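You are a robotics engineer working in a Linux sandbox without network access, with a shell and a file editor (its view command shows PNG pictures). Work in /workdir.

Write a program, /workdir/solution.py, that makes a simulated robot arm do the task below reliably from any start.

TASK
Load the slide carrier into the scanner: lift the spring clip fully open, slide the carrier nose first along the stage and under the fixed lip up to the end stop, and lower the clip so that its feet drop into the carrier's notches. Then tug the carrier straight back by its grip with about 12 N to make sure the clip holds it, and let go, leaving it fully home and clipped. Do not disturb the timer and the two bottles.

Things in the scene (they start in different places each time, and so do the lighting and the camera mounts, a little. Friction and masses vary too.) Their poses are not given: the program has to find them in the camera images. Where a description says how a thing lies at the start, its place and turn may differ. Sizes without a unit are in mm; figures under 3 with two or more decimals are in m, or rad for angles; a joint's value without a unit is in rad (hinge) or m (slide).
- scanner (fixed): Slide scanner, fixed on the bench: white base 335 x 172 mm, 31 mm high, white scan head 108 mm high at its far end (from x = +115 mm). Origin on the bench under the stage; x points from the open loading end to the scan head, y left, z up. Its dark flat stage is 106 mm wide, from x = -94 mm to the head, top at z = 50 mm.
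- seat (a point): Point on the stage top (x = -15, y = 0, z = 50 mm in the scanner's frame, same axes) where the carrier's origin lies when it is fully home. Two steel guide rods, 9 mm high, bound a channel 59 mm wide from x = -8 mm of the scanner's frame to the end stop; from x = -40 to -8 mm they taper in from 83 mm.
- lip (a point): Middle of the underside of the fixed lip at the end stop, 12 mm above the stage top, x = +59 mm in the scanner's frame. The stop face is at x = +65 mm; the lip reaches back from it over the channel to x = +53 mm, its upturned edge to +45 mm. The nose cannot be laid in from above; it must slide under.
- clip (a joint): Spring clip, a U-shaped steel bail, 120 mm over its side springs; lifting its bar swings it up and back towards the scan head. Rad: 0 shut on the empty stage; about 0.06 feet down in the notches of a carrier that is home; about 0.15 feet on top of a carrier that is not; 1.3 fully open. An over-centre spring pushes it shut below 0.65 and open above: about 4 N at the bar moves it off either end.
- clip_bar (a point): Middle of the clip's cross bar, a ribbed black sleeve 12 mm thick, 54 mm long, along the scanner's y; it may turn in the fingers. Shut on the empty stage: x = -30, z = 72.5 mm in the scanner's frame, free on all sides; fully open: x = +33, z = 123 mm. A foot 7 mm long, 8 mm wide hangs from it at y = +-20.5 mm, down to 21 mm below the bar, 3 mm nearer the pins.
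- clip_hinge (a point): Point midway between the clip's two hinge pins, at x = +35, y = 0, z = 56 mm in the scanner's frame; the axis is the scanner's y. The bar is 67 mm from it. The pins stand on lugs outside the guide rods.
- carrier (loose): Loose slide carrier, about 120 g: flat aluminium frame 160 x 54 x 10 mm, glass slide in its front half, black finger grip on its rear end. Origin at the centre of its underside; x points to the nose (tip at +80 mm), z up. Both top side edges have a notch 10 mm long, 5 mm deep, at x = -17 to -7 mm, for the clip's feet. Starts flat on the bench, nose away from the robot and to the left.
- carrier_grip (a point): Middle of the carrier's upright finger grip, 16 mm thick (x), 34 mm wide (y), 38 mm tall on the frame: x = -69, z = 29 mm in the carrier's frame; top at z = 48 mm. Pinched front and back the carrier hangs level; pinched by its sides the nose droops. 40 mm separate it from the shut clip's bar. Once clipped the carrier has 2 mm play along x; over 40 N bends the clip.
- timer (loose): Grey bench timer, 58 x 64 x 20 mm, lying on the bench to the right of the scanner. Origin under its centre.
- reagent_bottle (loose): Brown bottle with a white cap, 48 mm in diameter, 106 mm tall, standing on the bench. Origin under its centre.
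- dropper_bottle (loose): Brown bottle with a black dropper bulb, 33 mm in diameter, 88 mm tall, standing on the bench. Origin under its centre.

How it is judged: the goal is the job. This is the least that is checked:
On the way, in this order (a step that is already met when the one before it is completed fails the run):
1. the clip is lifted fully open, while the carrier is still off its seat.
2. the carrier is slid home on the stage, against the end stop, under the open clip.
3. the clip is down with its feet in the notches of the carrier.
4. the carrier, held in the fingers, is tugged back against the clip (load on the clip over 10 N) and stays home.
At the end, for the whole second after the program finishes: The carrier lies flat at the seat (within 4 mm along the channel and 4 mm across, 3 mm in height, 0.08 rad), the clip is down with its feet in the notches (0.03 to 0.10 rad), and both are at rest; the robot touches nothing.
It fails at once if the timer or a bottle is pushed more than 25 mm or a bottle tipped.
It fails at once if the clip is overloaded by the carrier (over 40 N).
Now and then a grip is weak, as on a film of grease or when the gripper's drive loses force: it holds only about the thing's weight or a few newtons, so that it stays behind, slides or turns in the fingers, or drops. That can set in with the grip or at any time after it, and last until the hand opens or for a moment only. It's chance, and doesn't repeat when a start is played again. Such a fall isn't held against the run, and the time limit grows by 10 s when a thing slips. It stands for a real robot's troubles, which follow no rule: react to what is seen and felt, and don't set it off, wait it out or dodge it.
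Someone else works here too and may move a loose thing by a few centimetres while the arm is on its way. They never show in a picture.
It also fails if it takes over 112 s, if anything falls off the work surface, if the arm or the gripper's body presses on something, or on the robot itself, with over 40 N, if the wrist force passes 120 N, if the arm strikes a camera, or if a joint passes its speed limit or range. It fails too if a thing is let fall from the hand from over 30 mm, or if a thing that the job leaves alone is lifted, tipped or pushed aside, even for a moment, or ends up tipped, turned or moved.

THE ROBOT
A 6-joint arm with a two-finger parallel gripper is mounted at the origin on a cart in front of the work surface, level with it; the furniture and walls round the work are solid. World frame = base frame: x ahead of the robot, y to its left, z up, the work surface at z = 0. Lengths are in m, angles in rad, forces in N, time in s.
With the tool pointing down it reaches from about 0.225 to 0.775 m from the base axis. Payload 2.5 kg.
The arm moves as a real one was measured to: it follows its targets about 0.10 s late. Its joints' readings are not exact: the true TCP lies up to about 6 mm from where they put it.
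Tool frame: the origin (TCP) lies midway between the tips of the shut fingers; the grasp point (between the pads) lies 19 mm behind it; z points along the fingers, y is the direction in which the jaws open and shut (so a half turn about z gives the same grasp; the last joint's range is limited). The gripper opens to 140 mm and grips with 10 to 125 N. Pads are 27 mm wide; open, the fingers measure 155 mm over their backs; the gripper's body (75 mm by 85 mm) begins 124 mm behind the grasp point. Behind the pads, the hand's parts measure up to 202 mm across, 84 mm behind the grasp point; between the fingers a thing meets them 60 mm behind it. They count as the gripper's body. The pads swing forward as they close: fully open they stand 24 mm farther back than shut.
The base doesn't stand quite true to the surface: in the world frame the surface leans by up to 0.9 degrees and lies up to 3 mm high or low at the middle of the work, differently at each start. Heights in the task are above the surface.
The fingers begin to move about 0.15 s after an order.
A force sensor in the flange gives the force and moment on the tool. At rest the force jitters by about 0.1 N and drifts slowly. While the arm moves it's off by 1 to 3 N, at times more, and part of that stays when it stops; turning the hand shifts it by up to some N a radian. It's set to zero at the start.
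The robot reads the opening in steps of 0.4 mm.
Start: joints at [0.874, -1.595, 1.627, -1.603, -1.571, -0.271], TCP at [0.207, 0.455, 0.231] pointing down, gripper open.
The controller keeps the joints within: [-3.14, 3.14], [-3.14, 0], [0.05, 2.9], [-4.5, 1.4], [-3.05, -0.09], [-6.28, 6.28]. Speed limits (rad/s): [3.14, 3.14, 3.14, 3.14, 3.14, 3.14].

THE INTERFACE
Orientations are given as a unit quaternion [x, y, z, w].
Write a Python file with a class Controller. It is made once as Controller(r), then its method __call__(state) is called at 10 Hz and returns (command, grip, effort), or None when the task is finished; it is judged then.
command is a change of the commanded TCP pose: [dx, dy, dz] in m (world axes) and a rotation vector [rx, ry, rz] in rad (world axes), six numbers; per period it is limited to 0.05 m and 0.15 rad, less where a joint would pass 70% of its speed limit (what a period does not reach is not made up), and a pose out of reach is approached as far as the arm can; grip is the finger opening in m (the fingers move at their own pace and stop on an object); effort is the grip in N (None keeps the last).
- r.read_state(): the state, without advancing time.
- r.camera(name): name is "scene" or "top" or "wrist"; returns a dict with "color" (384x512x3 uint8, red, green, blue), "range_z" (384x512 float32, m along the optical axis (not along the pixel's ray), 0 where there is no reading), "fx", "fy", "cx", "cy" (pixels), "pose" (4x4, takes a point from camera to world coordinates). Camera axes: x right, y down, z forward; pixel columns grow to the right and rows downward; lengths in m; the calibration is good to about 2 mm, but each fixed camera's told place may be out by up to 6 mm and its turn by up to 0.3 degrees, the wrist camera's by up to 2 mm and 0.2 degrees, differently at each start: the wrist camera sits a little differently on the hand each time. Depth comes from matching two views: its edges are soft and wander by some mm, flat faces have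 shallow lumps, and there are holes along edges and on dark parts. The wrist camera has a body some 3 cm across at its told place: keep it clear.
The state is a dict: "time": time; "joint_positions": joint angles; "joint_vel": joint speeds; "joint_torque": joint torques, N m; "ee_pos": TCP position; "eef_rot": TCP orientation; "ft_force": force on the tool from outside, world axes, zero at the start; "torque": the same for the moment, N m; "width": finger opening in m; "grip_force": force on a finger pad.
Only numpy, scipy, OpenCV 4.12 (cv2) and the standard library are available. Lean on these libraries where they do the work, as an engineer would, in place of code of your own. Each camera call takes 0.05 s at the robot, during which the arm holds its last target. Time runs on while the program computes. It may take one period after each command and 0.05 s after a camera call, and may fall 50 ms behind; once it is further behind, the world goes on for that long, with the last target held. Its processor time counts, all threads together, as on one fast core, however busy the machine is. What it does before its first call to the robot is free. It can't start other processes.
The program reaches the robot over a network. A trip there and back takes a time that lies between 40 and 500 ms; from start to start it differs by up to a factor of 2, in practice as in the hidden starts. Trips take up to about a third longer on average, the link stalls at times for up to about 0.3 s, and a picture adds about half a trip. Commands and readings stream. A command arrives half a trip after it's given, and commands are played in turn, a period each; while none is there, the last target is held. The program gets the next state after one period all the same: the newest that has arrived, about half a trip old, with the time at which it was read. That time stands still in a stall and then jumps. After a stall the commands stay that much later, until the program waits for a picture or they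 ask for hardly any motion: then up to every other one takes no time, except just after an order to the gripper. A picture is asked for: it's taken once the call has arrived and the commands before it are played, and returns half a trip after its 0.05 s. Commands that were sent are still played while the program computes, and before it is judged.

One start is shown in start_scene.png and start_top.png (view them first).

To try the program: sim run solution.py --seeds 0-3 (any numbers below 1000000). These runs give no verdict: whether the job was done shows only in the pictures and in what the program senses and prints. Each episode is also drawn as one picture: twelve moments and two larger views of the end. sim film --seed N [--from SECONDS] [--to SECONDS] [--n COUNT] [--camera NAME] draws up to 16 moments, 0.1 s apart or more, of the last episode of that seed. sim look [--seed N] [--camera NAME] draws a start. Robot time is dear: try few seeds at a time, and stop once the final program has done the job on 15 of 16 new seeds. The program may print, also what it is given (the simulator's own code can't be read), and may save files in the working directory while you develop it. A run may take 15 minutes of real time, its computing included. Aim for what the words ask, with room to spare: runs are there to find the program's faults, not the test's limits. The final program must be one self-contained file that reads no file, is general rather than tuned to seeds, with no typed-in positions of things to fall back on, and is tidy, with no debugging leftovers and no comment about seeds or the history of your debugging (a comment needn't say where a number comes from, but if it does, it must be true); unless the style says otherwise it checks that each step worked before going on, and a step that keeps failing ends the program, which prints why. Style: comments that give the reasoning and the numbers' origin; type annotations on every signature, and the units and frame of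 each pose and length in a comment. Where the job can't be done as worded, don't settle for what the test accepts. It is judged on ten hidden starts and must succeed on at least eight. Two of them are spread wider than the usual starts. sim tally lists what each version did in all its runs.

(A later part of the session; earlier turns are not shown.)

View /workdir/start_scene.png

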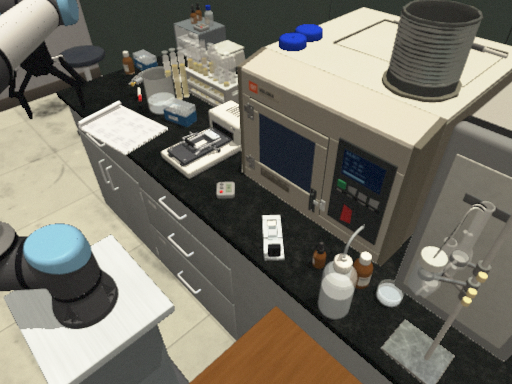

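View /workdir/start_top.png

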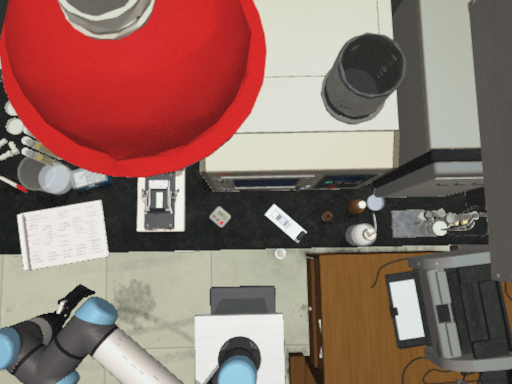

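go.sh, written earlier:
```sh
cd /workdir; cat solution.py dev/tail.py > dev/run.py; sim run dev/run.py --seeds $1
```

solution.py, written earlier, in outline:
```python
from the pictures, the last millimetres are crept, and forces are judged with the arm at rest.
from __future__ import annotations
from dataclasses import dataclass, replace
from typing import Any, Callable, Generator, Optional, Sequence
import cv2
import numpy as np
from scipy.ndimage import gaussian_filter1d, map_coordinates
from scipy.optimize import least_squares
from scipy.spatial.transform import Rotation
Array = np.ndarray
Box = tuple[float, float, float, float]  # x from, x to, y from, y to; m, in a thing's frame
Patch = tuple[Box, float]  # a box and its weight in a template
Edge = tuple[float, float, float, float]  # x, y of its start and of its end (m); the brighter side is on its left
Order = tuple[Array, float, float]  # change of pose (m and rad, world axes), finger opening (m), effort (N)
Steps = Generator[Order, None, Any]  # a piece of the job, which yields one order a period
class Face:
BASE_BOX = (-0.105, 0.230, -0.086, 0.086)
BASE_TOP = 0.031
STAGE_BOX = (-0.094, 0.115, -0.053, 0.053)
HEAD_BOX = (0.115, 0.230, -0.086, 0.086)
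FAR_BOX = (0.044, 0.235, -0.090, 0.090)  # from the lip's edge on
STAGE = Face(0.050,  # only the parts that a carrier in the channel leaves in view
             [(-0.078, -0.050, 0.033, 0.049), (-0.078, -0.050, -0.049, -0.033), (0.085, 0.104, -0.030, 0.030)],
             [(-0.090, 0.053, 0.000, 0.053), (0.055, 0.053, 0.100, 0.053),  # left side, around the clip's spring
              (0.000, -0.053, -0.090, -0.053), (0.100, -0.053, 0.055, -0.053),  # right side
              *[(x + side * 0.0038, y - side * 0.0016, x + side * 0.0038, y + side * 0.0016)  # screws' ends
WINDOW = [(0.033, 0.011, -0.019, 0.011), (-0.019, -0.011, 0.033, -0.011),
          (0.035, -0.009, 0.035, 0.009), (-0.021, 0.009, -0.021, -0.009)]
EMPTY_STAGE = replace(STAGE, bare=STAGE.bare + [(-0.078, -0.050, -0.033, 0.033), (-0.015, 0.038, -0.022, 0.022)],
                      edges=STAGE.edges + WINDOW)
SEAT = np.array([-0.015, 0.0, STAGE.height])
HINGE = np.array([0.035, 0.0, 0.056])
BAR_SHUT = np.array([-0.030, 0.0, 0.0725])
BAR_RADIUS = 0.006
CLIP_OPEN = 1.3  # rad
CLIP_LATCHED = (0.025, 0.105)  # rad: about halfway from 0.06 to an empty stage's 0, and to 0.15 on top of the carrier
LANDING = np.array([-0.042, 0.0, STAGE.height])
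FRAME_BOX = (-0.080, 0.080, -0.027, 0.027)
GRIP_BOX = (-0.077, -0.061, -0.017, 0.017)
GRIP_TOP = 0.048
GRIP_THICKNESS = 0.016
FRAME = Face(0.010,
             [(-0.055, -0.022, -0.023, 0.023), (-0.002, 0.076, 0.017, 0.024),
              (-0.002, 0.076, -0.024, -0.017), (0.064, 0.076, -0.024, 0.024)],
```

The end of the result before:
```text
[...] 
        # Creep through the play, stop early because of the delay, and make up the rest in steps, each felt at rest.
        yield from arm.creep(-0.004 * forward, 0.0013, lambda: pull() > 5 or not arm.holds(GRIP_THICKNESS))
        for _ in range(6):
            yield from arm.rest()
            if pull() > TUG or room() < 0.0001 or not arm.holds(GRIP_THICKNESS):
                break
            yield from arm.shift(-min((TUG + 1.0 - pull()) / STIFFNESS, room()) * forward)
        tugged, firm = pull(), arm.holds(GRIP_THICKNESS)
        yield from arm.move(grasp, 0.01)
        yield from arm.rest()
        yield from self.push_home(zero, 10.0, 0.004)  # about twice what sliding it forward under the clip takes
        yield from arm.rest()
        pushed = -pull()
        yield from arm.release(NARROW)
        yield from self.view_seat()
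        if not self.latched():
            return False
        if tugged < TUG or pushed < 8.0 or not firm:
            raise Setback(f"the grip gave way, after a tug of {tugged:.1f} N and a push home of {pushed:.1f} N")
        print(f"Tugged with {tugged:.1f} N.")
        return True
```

```bash
cd /workdir && cat dev/go.sh; sim film --seed 300 --camera top --n 4; ls -t . pics | head -30
```

```text
cd /workdir; cat solution.py dev/tail.py > dev/run.py; sim run dev/run.py --seeds $1
picture: /workdir/pics/part_3_300.png
pics:
part_3_300.png
ends.png
film_87_315.png
film_87_314.png
film_87_313.png
film_87_312.png
film_87_311.png
film_87_310.png
film_87_309.png
film_87_308.png
a.png
part_2_306.png
part_1_302.png
film_79_307.png
film_79_306.png
film_79_305.png
film_79_304.png
film_79_303.png
film_79_302.png
film_79_301.png
film_79_300.png
b.png
film_71_104.png
film_71_103.png
film_69_219.png
film_68_211.png
film_68_210.png
film_66_208.png
film_36_106.png
```

View /workdir/pics/part_3_300.png

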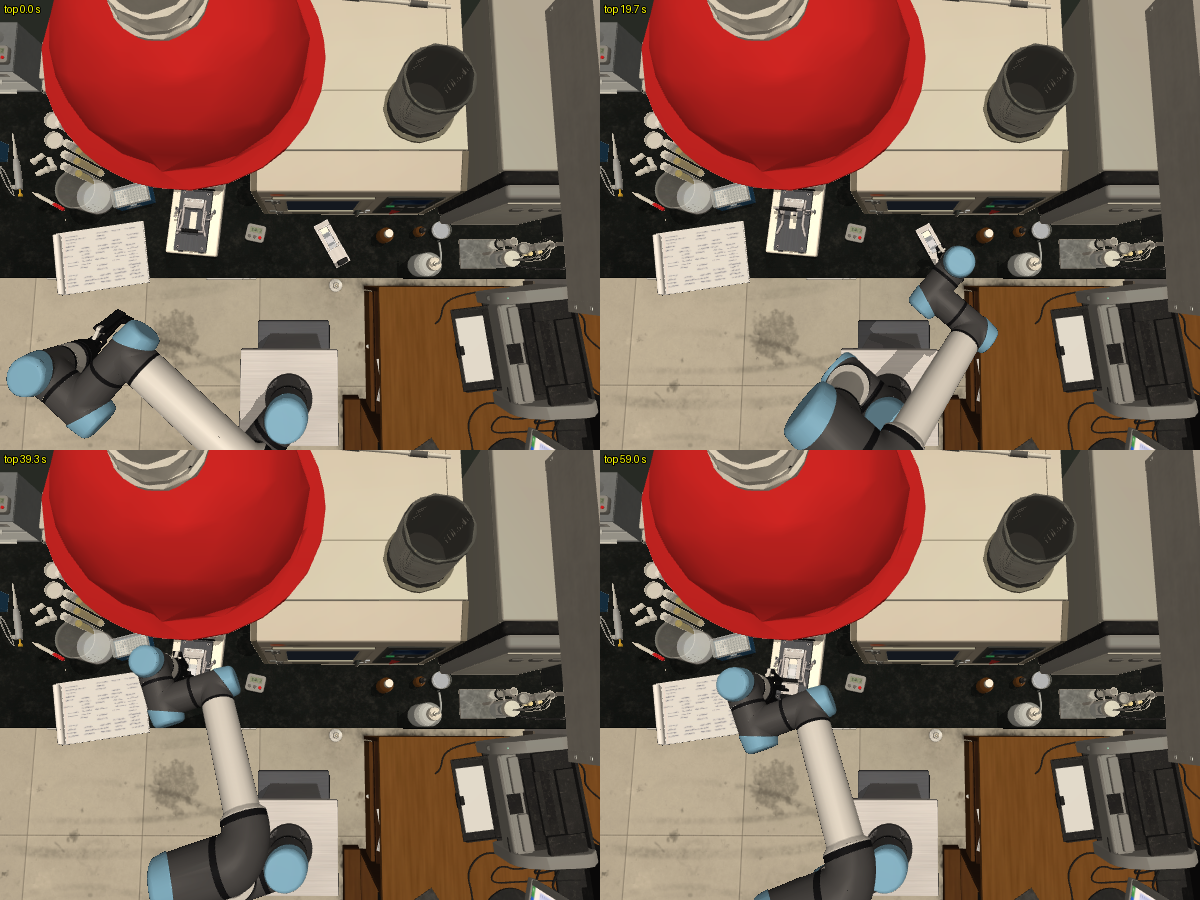

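```bash
cd /workdir && for s in $(seq 300 315); do sim film --seed $s --camera top --n 4; done > /tmp/l.txt; python3 - <<'E'
import cv2,numpy as np
t=[]
for l in open('/tmp/l.txt'):
    f=l.split()[-1]; im=cv2.imread(f)
    a=im[:450,:600][170:310,160:480]; b=im[450:,600:][170:310,160:480]
    ga,gb=[cv2.cvtColor(x,cv2.COLOR_BGR2GRAY) for x in(a,b)]
    c=cv2.resize(np.dstack([gb,gb,ga]),None,fx=1.5,fy=1.5)
    cv2.putText(c,f[-7:-4],(5,200),0,0.8,(0,255,0),2); t.append(c)
cv2.imwrite('pics/diff.png',np.vstack([np.hstack(t[i:i+4]) for i in range(0,16,4)]))
E
```

View /workdir/pics/diff.png

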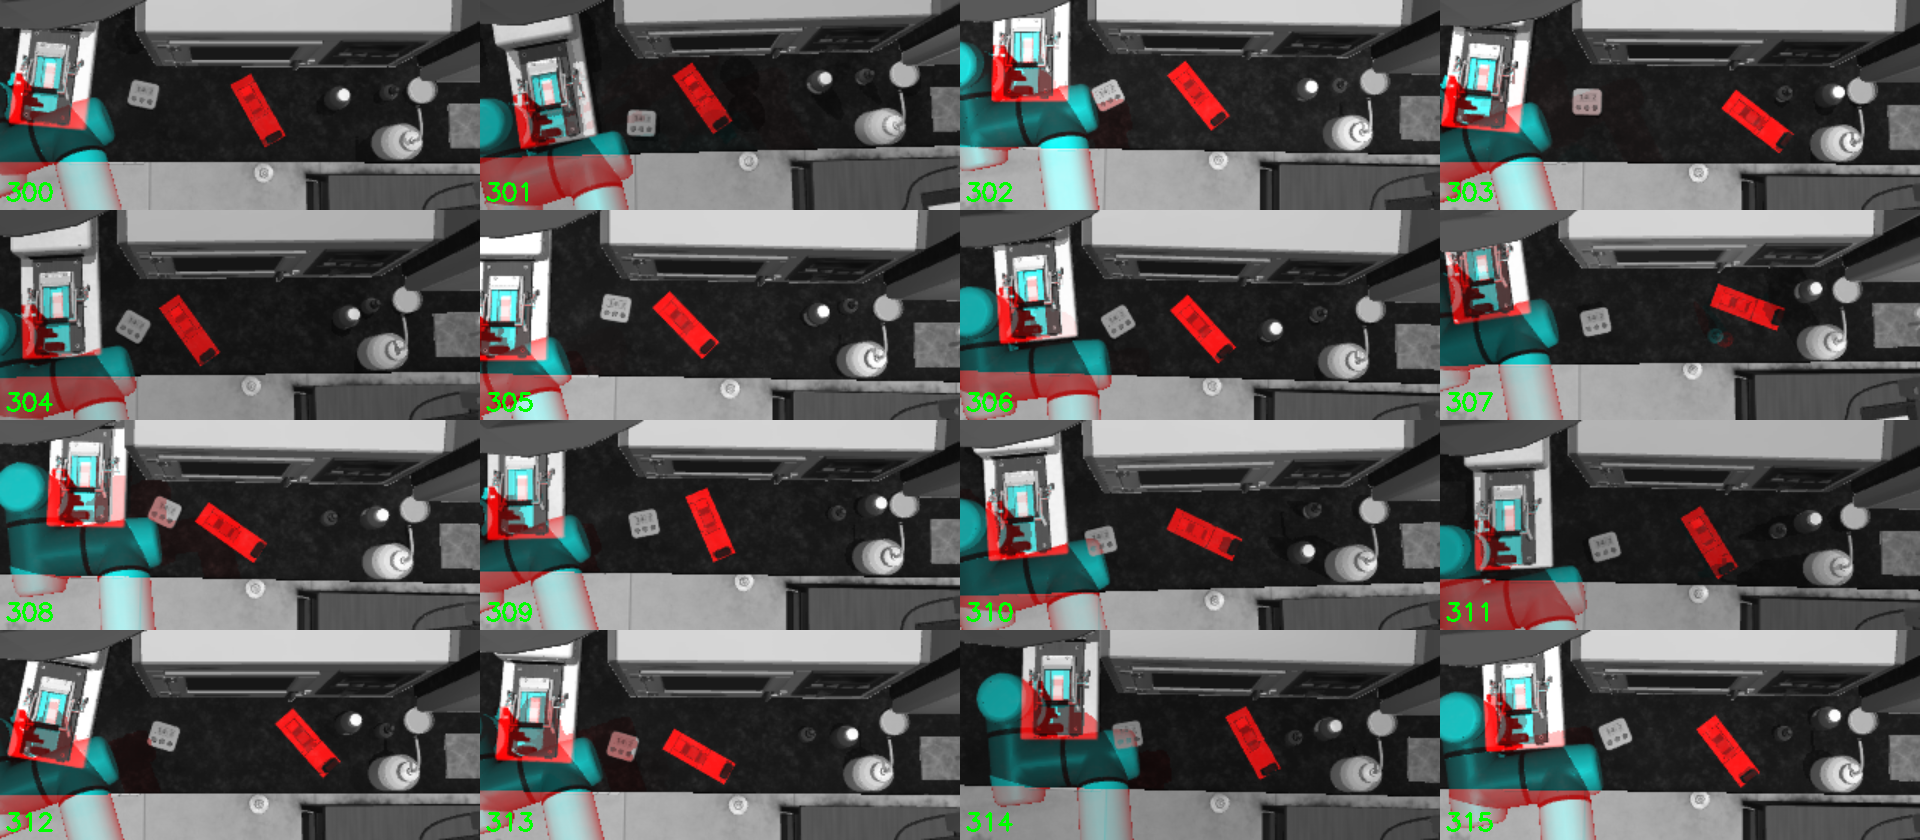

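```bash
cd /workdir && sim film --seed 307 --camera scene --from 18 --to 25.5 --n 16; sim film --seed 307 --camera wrist --from 14 --to 25 --n 12; cat dev/tail.py; cat dev/grab2.py
```

```text
picture: /workdir/pics/part_20_307.png
picture: /workdir/pics/part_21_307.png

# ---- development logging
import pickle as _pk, sys as _sys, os as _os, zlib as _z
_Base=Controller
_ev=[]
def _wrap(name,fmt):
    f=globals()[name]
    def g(*a,**k):
        r=f(*a,**k);_ev.append((name,fmt(r,a)));return r
    globals()[name]=g
_wrap('fit_edges',lambda r,a:round(r[1],2))
_wrap('measure_clip',lambda r,a:r)
class _R:
    def __init__(s,r,o): s.r=r;s.o=o
    def read_state(s): return s.r.read_state()
    def camera(s,n):
        c=s.r.camera(n);st=s.r.read_state();s.o.pics['%d'%len(s.o.pics)]=dict(c,st=st,tag=s.o.tag(True),name=n);_ev.append(('pic',(len(s.o.pics)-1,round(st['time'],1),s.o.tag(True))));return c
class Controller(_Base):
    def __init__(s,r):
        s.pics={};s.log=[];super().__init__(_R(r,s))
    def tag(s,running=False):
        n=[]
        if running:
            f=_sys._getframe()
            while f: n.insert(0,f.f_code.co_name);f=f.f_back
            n=n[n.index('run'):-2] if 'run' in n else n
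        else:
            g=s.steps
            while g is not None and hasattr(g,'gi_code'): n.append(g.gi_code.co_name);g=g.gi_yieldfrom
        return '.'.join(x for x in n if x not in('run','attempt','follow','hold'))
    def __call__(s,st):
        o=super().__call__(st);s.log.append((dict(st),s.arm.target.copy(),s.tag()))
        if o is None or st['time']>110.5:
            s.pics['S']=s.scanner;s.pics['ev']=_ev;s.pics['corr']=s.arm.correction
            key='%03d_%03d'%(round(s.scanner[0,3]*1000),round(s.scanner[1,3]*1000))
            _pk.dump((s.log,s.pics),open(f'data/r{key}.pkl','wb'))
            print('log r'+key,'yaw %.2f'%yaw_of(s.scanner),'corr',(s.arm.correction[:3,3]*1000).round(1),'lag %.2f'%(s.pics['1']['st']['time']-s.pics['0']['st']['time']))
            d=relative(s.clip_frame@pose(SEAT),s.carrier);print('end',(d[:3,3]*1000).round(1),turn_of(d).round(3),'clip',[None if v is None else round(v,3) for k,v in _ev if k=='measure_clip'])
            pk={};z=None
            for a,T,t in s.log:
                t=t.split('.');t=t[1] if t[0]=='load_carrier' and len(t)>1 else t[0]
                if t not in pk: pk[t]=0;z=a['ft_force']
                pk[t]=max(pk[t],round(float(np.linalg.norm(a['ft_force']-z))))
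            print(pk)
        return o
class Controller(Controller):
    def run(s):
        s.survey();g=apply(s.carrier,PINCH);print('S %.3f %.3f %.2f grip %.3f %.3f yaw %.2f'%(*s.scanner[:2,3],yaw_of(s.scanner),g[0],g[1],yaw_of(s.carrier)))
        yield from ()
```

View /workdir/pics/part_20_307.png

View /workdir/pics/part_21_307.png

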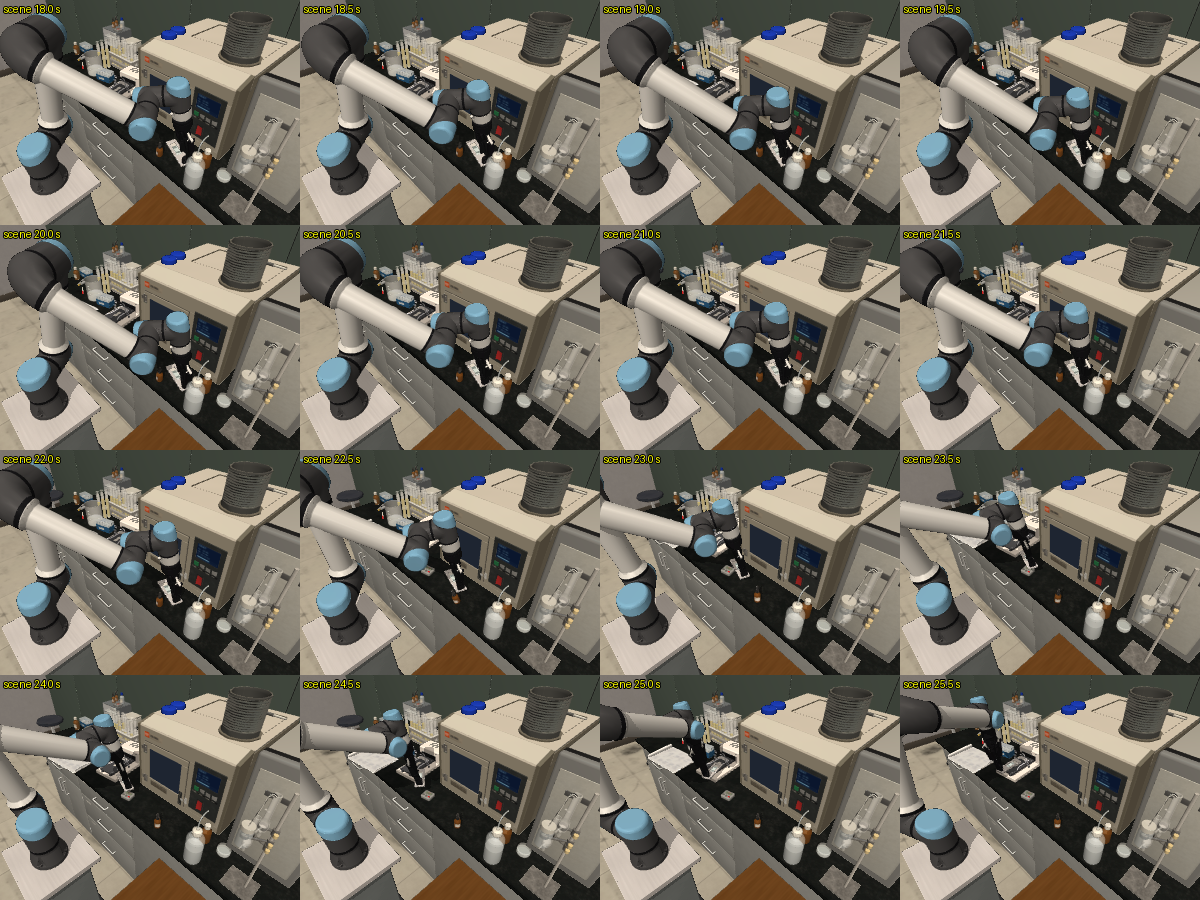

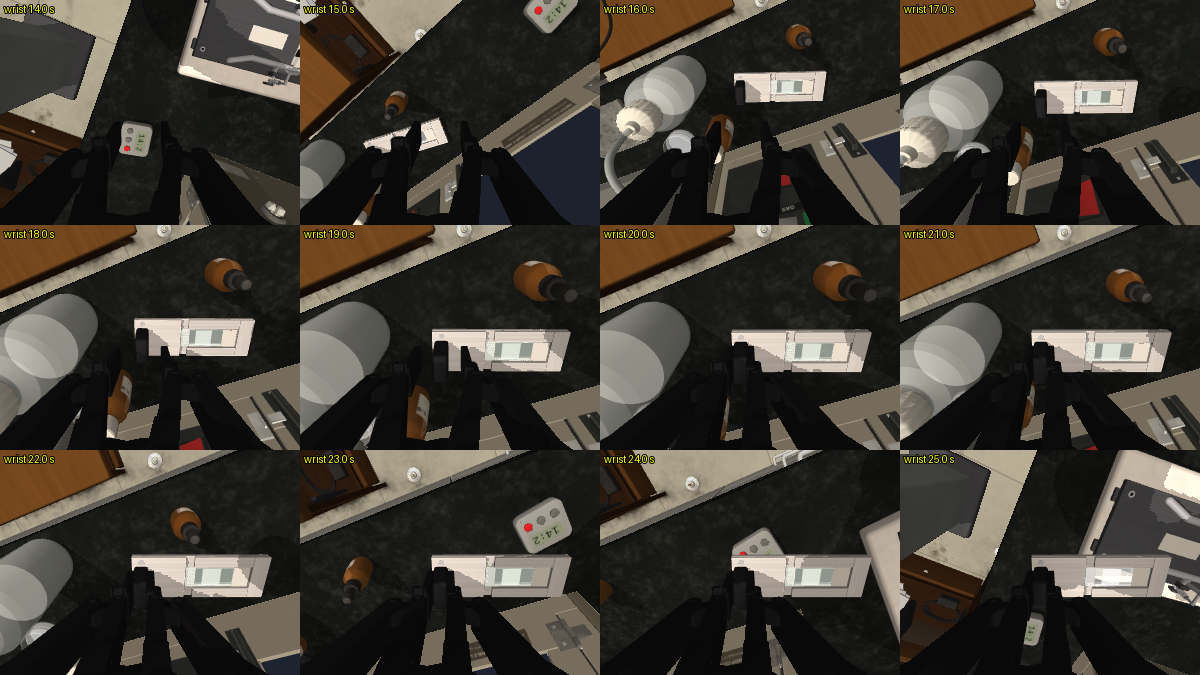

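```bash
cd /workdir && cp solution.py dev/v5.py; cat dev/grab.py; cat dev/util.py | head -30; cat > dev/t17.py <<'E'
import sys,pickle,glob;sys.path.insert(0,'.')
from solution import *
for f in sorted(glob.glob('data/r*.pkl'))[:3]:
    log,p=pickle.load(open(f,'rb'))
    print(f,[(k,v['name'],v['tag'][-30:]) for k,v in p.items() if k.isdigit()][:11])
d=pickle.load(open('data/start21.pkl','rb'));print(type(d), d.keys() if hasattr(d,'keys') else len(d))
E
python3 dev/t17.py; ls data | wc -l
```

```text
import numpy as np, pickle, os, time
class Controller:
    def __init__(s,r):
        s.r=r
        d={n:r.camera(n) for n in ("scene","top","wrist")}
        d['state']=r.read_state()
        k=len(os.listdir('data'))
        pickle.dump(d,open(f'data/start{k}.pkl','wb'))
        print(d['state'])
        for n in ("scene","top","wrist"):
            print(n,{k:v for k,v in d[n].items() if k not in('color','range_z')})
    def __call__(s,st):
        return None
import numpy as np, pickle, cv2
def cloud(c):
    z=c['range_z']; v,u=np.mgrid[:z.shape[0],:z.shape[1]]
    p=np.stack([(u-c['cx'])/c['fx']*z,(v-c['cy'])/c['fy']*z,z],-1)
    return p@c['pose'][:3,:3].T+c['pose'][:3,3]
def ortho(c,x0=.3,x1=.85,y0=-.5,y1=.55,res=.001,zmax=.15,rad=2):
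    P=cloud(c);ok=(c['range_z']>0)&(P[...,2]<zmax)&(P[...,2]>-.03)
    P=P[ok];C=c['color'][ok];o=np.argsort(P[:,2])
    H=int((x1-x0)/res);W=int((y1-y0)/res)
    im=np.zeros((H,W,3),np.uint8);im[:]=(80,0,80);h=im.copy()
    cm=cv2.applyColorMap(np.clip((P[:,2]+.01)/.13*255,0,255).astype(np.uint8)[:,None],cv2.COLORMAP_TURBO)[:,0]
    for i in o:
        u=int((y1-P[i,1])/res);v=int((x1-P[i,0])/res)
        if 0<=u<W and 0<=v<H:
            im[max(v-rad,0):v+rad+1,max(u-rad,0):u+rad+1]=C[i,::-1];h[max(v-rad,0):v+rad+1,max(u-rad,0):u+rad+1]=cm[i]
    return im,h
def proj(c,P):
    q=(P-c['pose'][:3,3])@c['pose'][:3,:3]
    return np.stack([q[...,0]/q[...,2]*c['fx']+c['cx'],q[...,1]/q[...,2]*c['fy']+c['cy']],-1)
def rect(c,o,yaw,xr,yr,res=.00025,grid=True):
    xs=np.arange(xr[0],xr[1],res);ys=np.arange(yr[1],yr[0],-res)
    X,Y=np.meshgrid(xs,ys);cs,sn=np.cos(yaw),np.sin(yaw)
    P=np.stack([o[0]+cs*X-sn*Y,o[1]+sn*X+cs*Y,o[2]+0*X],-1)
    uv=proj(c,P).astype(np.float32)
    im=cv2.remap(c['color'][...,::-1].copy(),uv[...,0],uv[...,1],cv2.INTER_CUBIC)
    Z=cloud(c)[...,2].astype(np.float32);Z[c['range_z']==0]=-1
    z=cv2.remap(Z,uv[...,0],uv[...,1],cv2.INTER_NEAREST)
    h=cv2.applyColorMap(np.clip((z-o[2]+.02)/.05*255,0,255).astype(np.uint8),cv2.COLORMAP_TURBO)
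    if grid:
        for x in np.arange(-.2,.3,.02):
data/r498_215.pkl [('0', 'wrist', 'survey.calibrate'), ('1', 'top', 'survey'), ('2', 'scene', 'survey'), ('3', 'wrist', 'locate_scanner.look.rest'), ('4', 'wrist', 'open_clip.view_clip.look.rest'), ('5', 'wrist', 'carrier.take_carrier.look.rest'), ('6', 'wrist', 'carrier.take_carrier.look.rest'), ('7', 'wrist', 'arrier.check_carrier.look.rest'), ('8', 'wrist', '.carry.check_carrier.look.rest'), ('9', 'wrist', 'e_home.check_carrier.look.rest'), ('10', 'wrist', 'e_home.check_carrier.look.rest')]
data/r498_249.pkl [('0', 'wrist', 'survey.calibrate'), ('1', 'top', 'survey'), ('2', 'scene', 'survey'), ('3', 'wrist', 'locate_scanner.look.rest'), ('4', 'wrist', 'open_clip.view_clip.look.rest'), ('5', 'wrist', 'carrier.take_carrier.look.rest'), ('6', 'wrist', 'carrier.take_carrier.look.rest'), ('7', 'wrist', 'arrier.check_carrier.look.rest'), ('8', 'wrist', 'load_carrier.carry.rest'), ('9', 'wrist', 'carrier.take_carrier.look.rest'), ('10', 'wrist', 'carrier.take_carrier.look.rest')]
data/r520_340.pkl [('0', 'wrist', 'survey.calibrate'), ('1', 'top', 'survey'), ('2', 'scene', 'survey'), ('3', 'wrist', 'locate_scanner.look.rest'), ('4', 'wrist', 'open_clip.view_clip.look.rest'), ('5', 'wrist', 'carrier.take_carrier.look.rest'), ('6', 'wrist', 'carrier.take_carrier.look.rest'), ('7', 'wrist', 'arrier.check_carrier.look.rest'), ('8', 'wrist', '.carry.check_carrier.look.rest'), ('9', 'wrist', 'carrier.take_carrier.look.rest'), ('10', 'wrist', 'carrier.take_carrier.look.rest')]
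<class 'dict'> dict_keys(['scene', 'top', 'wrist', 'state'])
45
```

```bash
cd /workdir && time (for s in $(seq 400 459); do sim look --seed $s --camera top; done > /tmp/l2.txt); head -2 /tmp/l2.txt; python3 - <<'E'
import cv2,numpy as np
t=[]
for i,l in enumerate(open('/tmp/l2.txt')):
    f=l.split()[-1]; im=cv2.imread(f); im=cv2.resize(im,(600,450),interpolation=cv2.INTER_AREA)
    c=(255*(im[170:310,160:480]/255)**0.6).astype(np.uint8)
    cv2.putText(c,str(400+i),(5,135),0,0.6,(0,160,0),2); t.append(c)
cv2.imwrite('pics/lay.png',np.vstack([np.hstack(t[i:i+6]) for i in range(0,60,6)]))
E
```

```bash
cd /workdir && cat > dev/t18.py <<'E'
import sys,pickle,glob;sys.path.insert(0,'.')
from solution import *
t=[]
def hm(P):
    g=Grid((0.33,0.70,-0.5,0.4),0.003);H=np.full(g.shape,-1.0)
    P=P[(P[:,2]>-.02)&(P[:,2]<0.2)]
    i=np.floor((P[:,:2]-g.corner)/g.cell).astype(int);k=((i>=0)&(i<g.shape)).all(1)
    np.maximum.at(H,tuple(i[k].T),P[k,2])
    im=cv2.applyColorMap(np.clip(H/.2*255,0,255).astype(np.uint8),cv2.COLORMAP_TURBO);im[H<-.5]=255
    return cv2.resize(im[::-1,::-1],None,fx=1.6,fy=1.6,interpolation=cv2.INTER_NEAREST)
for f in sorted(glob.glob('data/r*.pkl'))[:12:2]:
    log,p=pickle.load(open(f,'rb'))
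    ks=[k for k,v in p.items() if k.isdigit() and 'take_carrier' in v['tag']]
    t.append(np.hstack([hm(Picture(p[k]).points) for k in('1','2',ks[0],str(int(ks[1])+1))]))
    P=Picture(p['2']).points;P=P[(P[:,1]>-.25)&(P[:,1]<0.05)&(P[:,0]>.56)&(P[:,0]<.75)]
    print(f,[np.percentile(P[(P[:,2]>z)&(P[:,2]<z+.02),0],[1,50]).round(3).tolist() for z in np.arange(.04,.2,.03)])
cv2.imwrite('pics/a.png',np.vstack(t))
E
python3 dev/t18.py
```

```text
picture: /workdir/pics/look_1.png
picture: /workdir/pics/look_2.png

real	4m28.654s
user	0m2.900s
sys	0m0.682s
```

```text
data/r498_215.pkl [[0.589, 0.593], [0.582, 0.589], [0.584, 0.592], [0.588, 0.594], [0.586, 0.593], [0.588, 0.594]]
data/r520_340.pkl [[0.599, 0.603], [0.589, 0.6], [0.587, 0.602], [0.598, 0.603], [0.598, 0.603], [0.596, 0.604]]
data/r524_326.pkl [[0.591, 0.595], [0.587, 0.594], [0.588, 0.599], [0.594, 0.601], [0.594, 0.6], [0.595, 0.6]]
data/r528_246.pkl [[0.588, 0.593], [0.581, 0.592], [0.584, 0.596], [0.59, 0.598], [0.591, 0.599], [0.591, 0.598]]
data/r546_201.pkl [[0.587, 0.594], [0.582, 0.593], [0.583, 0.597], [0.592, 0.598], [0.592, 0.598], [0.591, 0.598]]
data/r547_313.pkl [[0.593, 0.6], [0.588, 0.598], [0.589, 0.602], [0.597, 0.603], [0.598, 0.603], [0.599, 0.604]]
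```

View /workdir/pics/lay.png

View /workdir/pics/a.png

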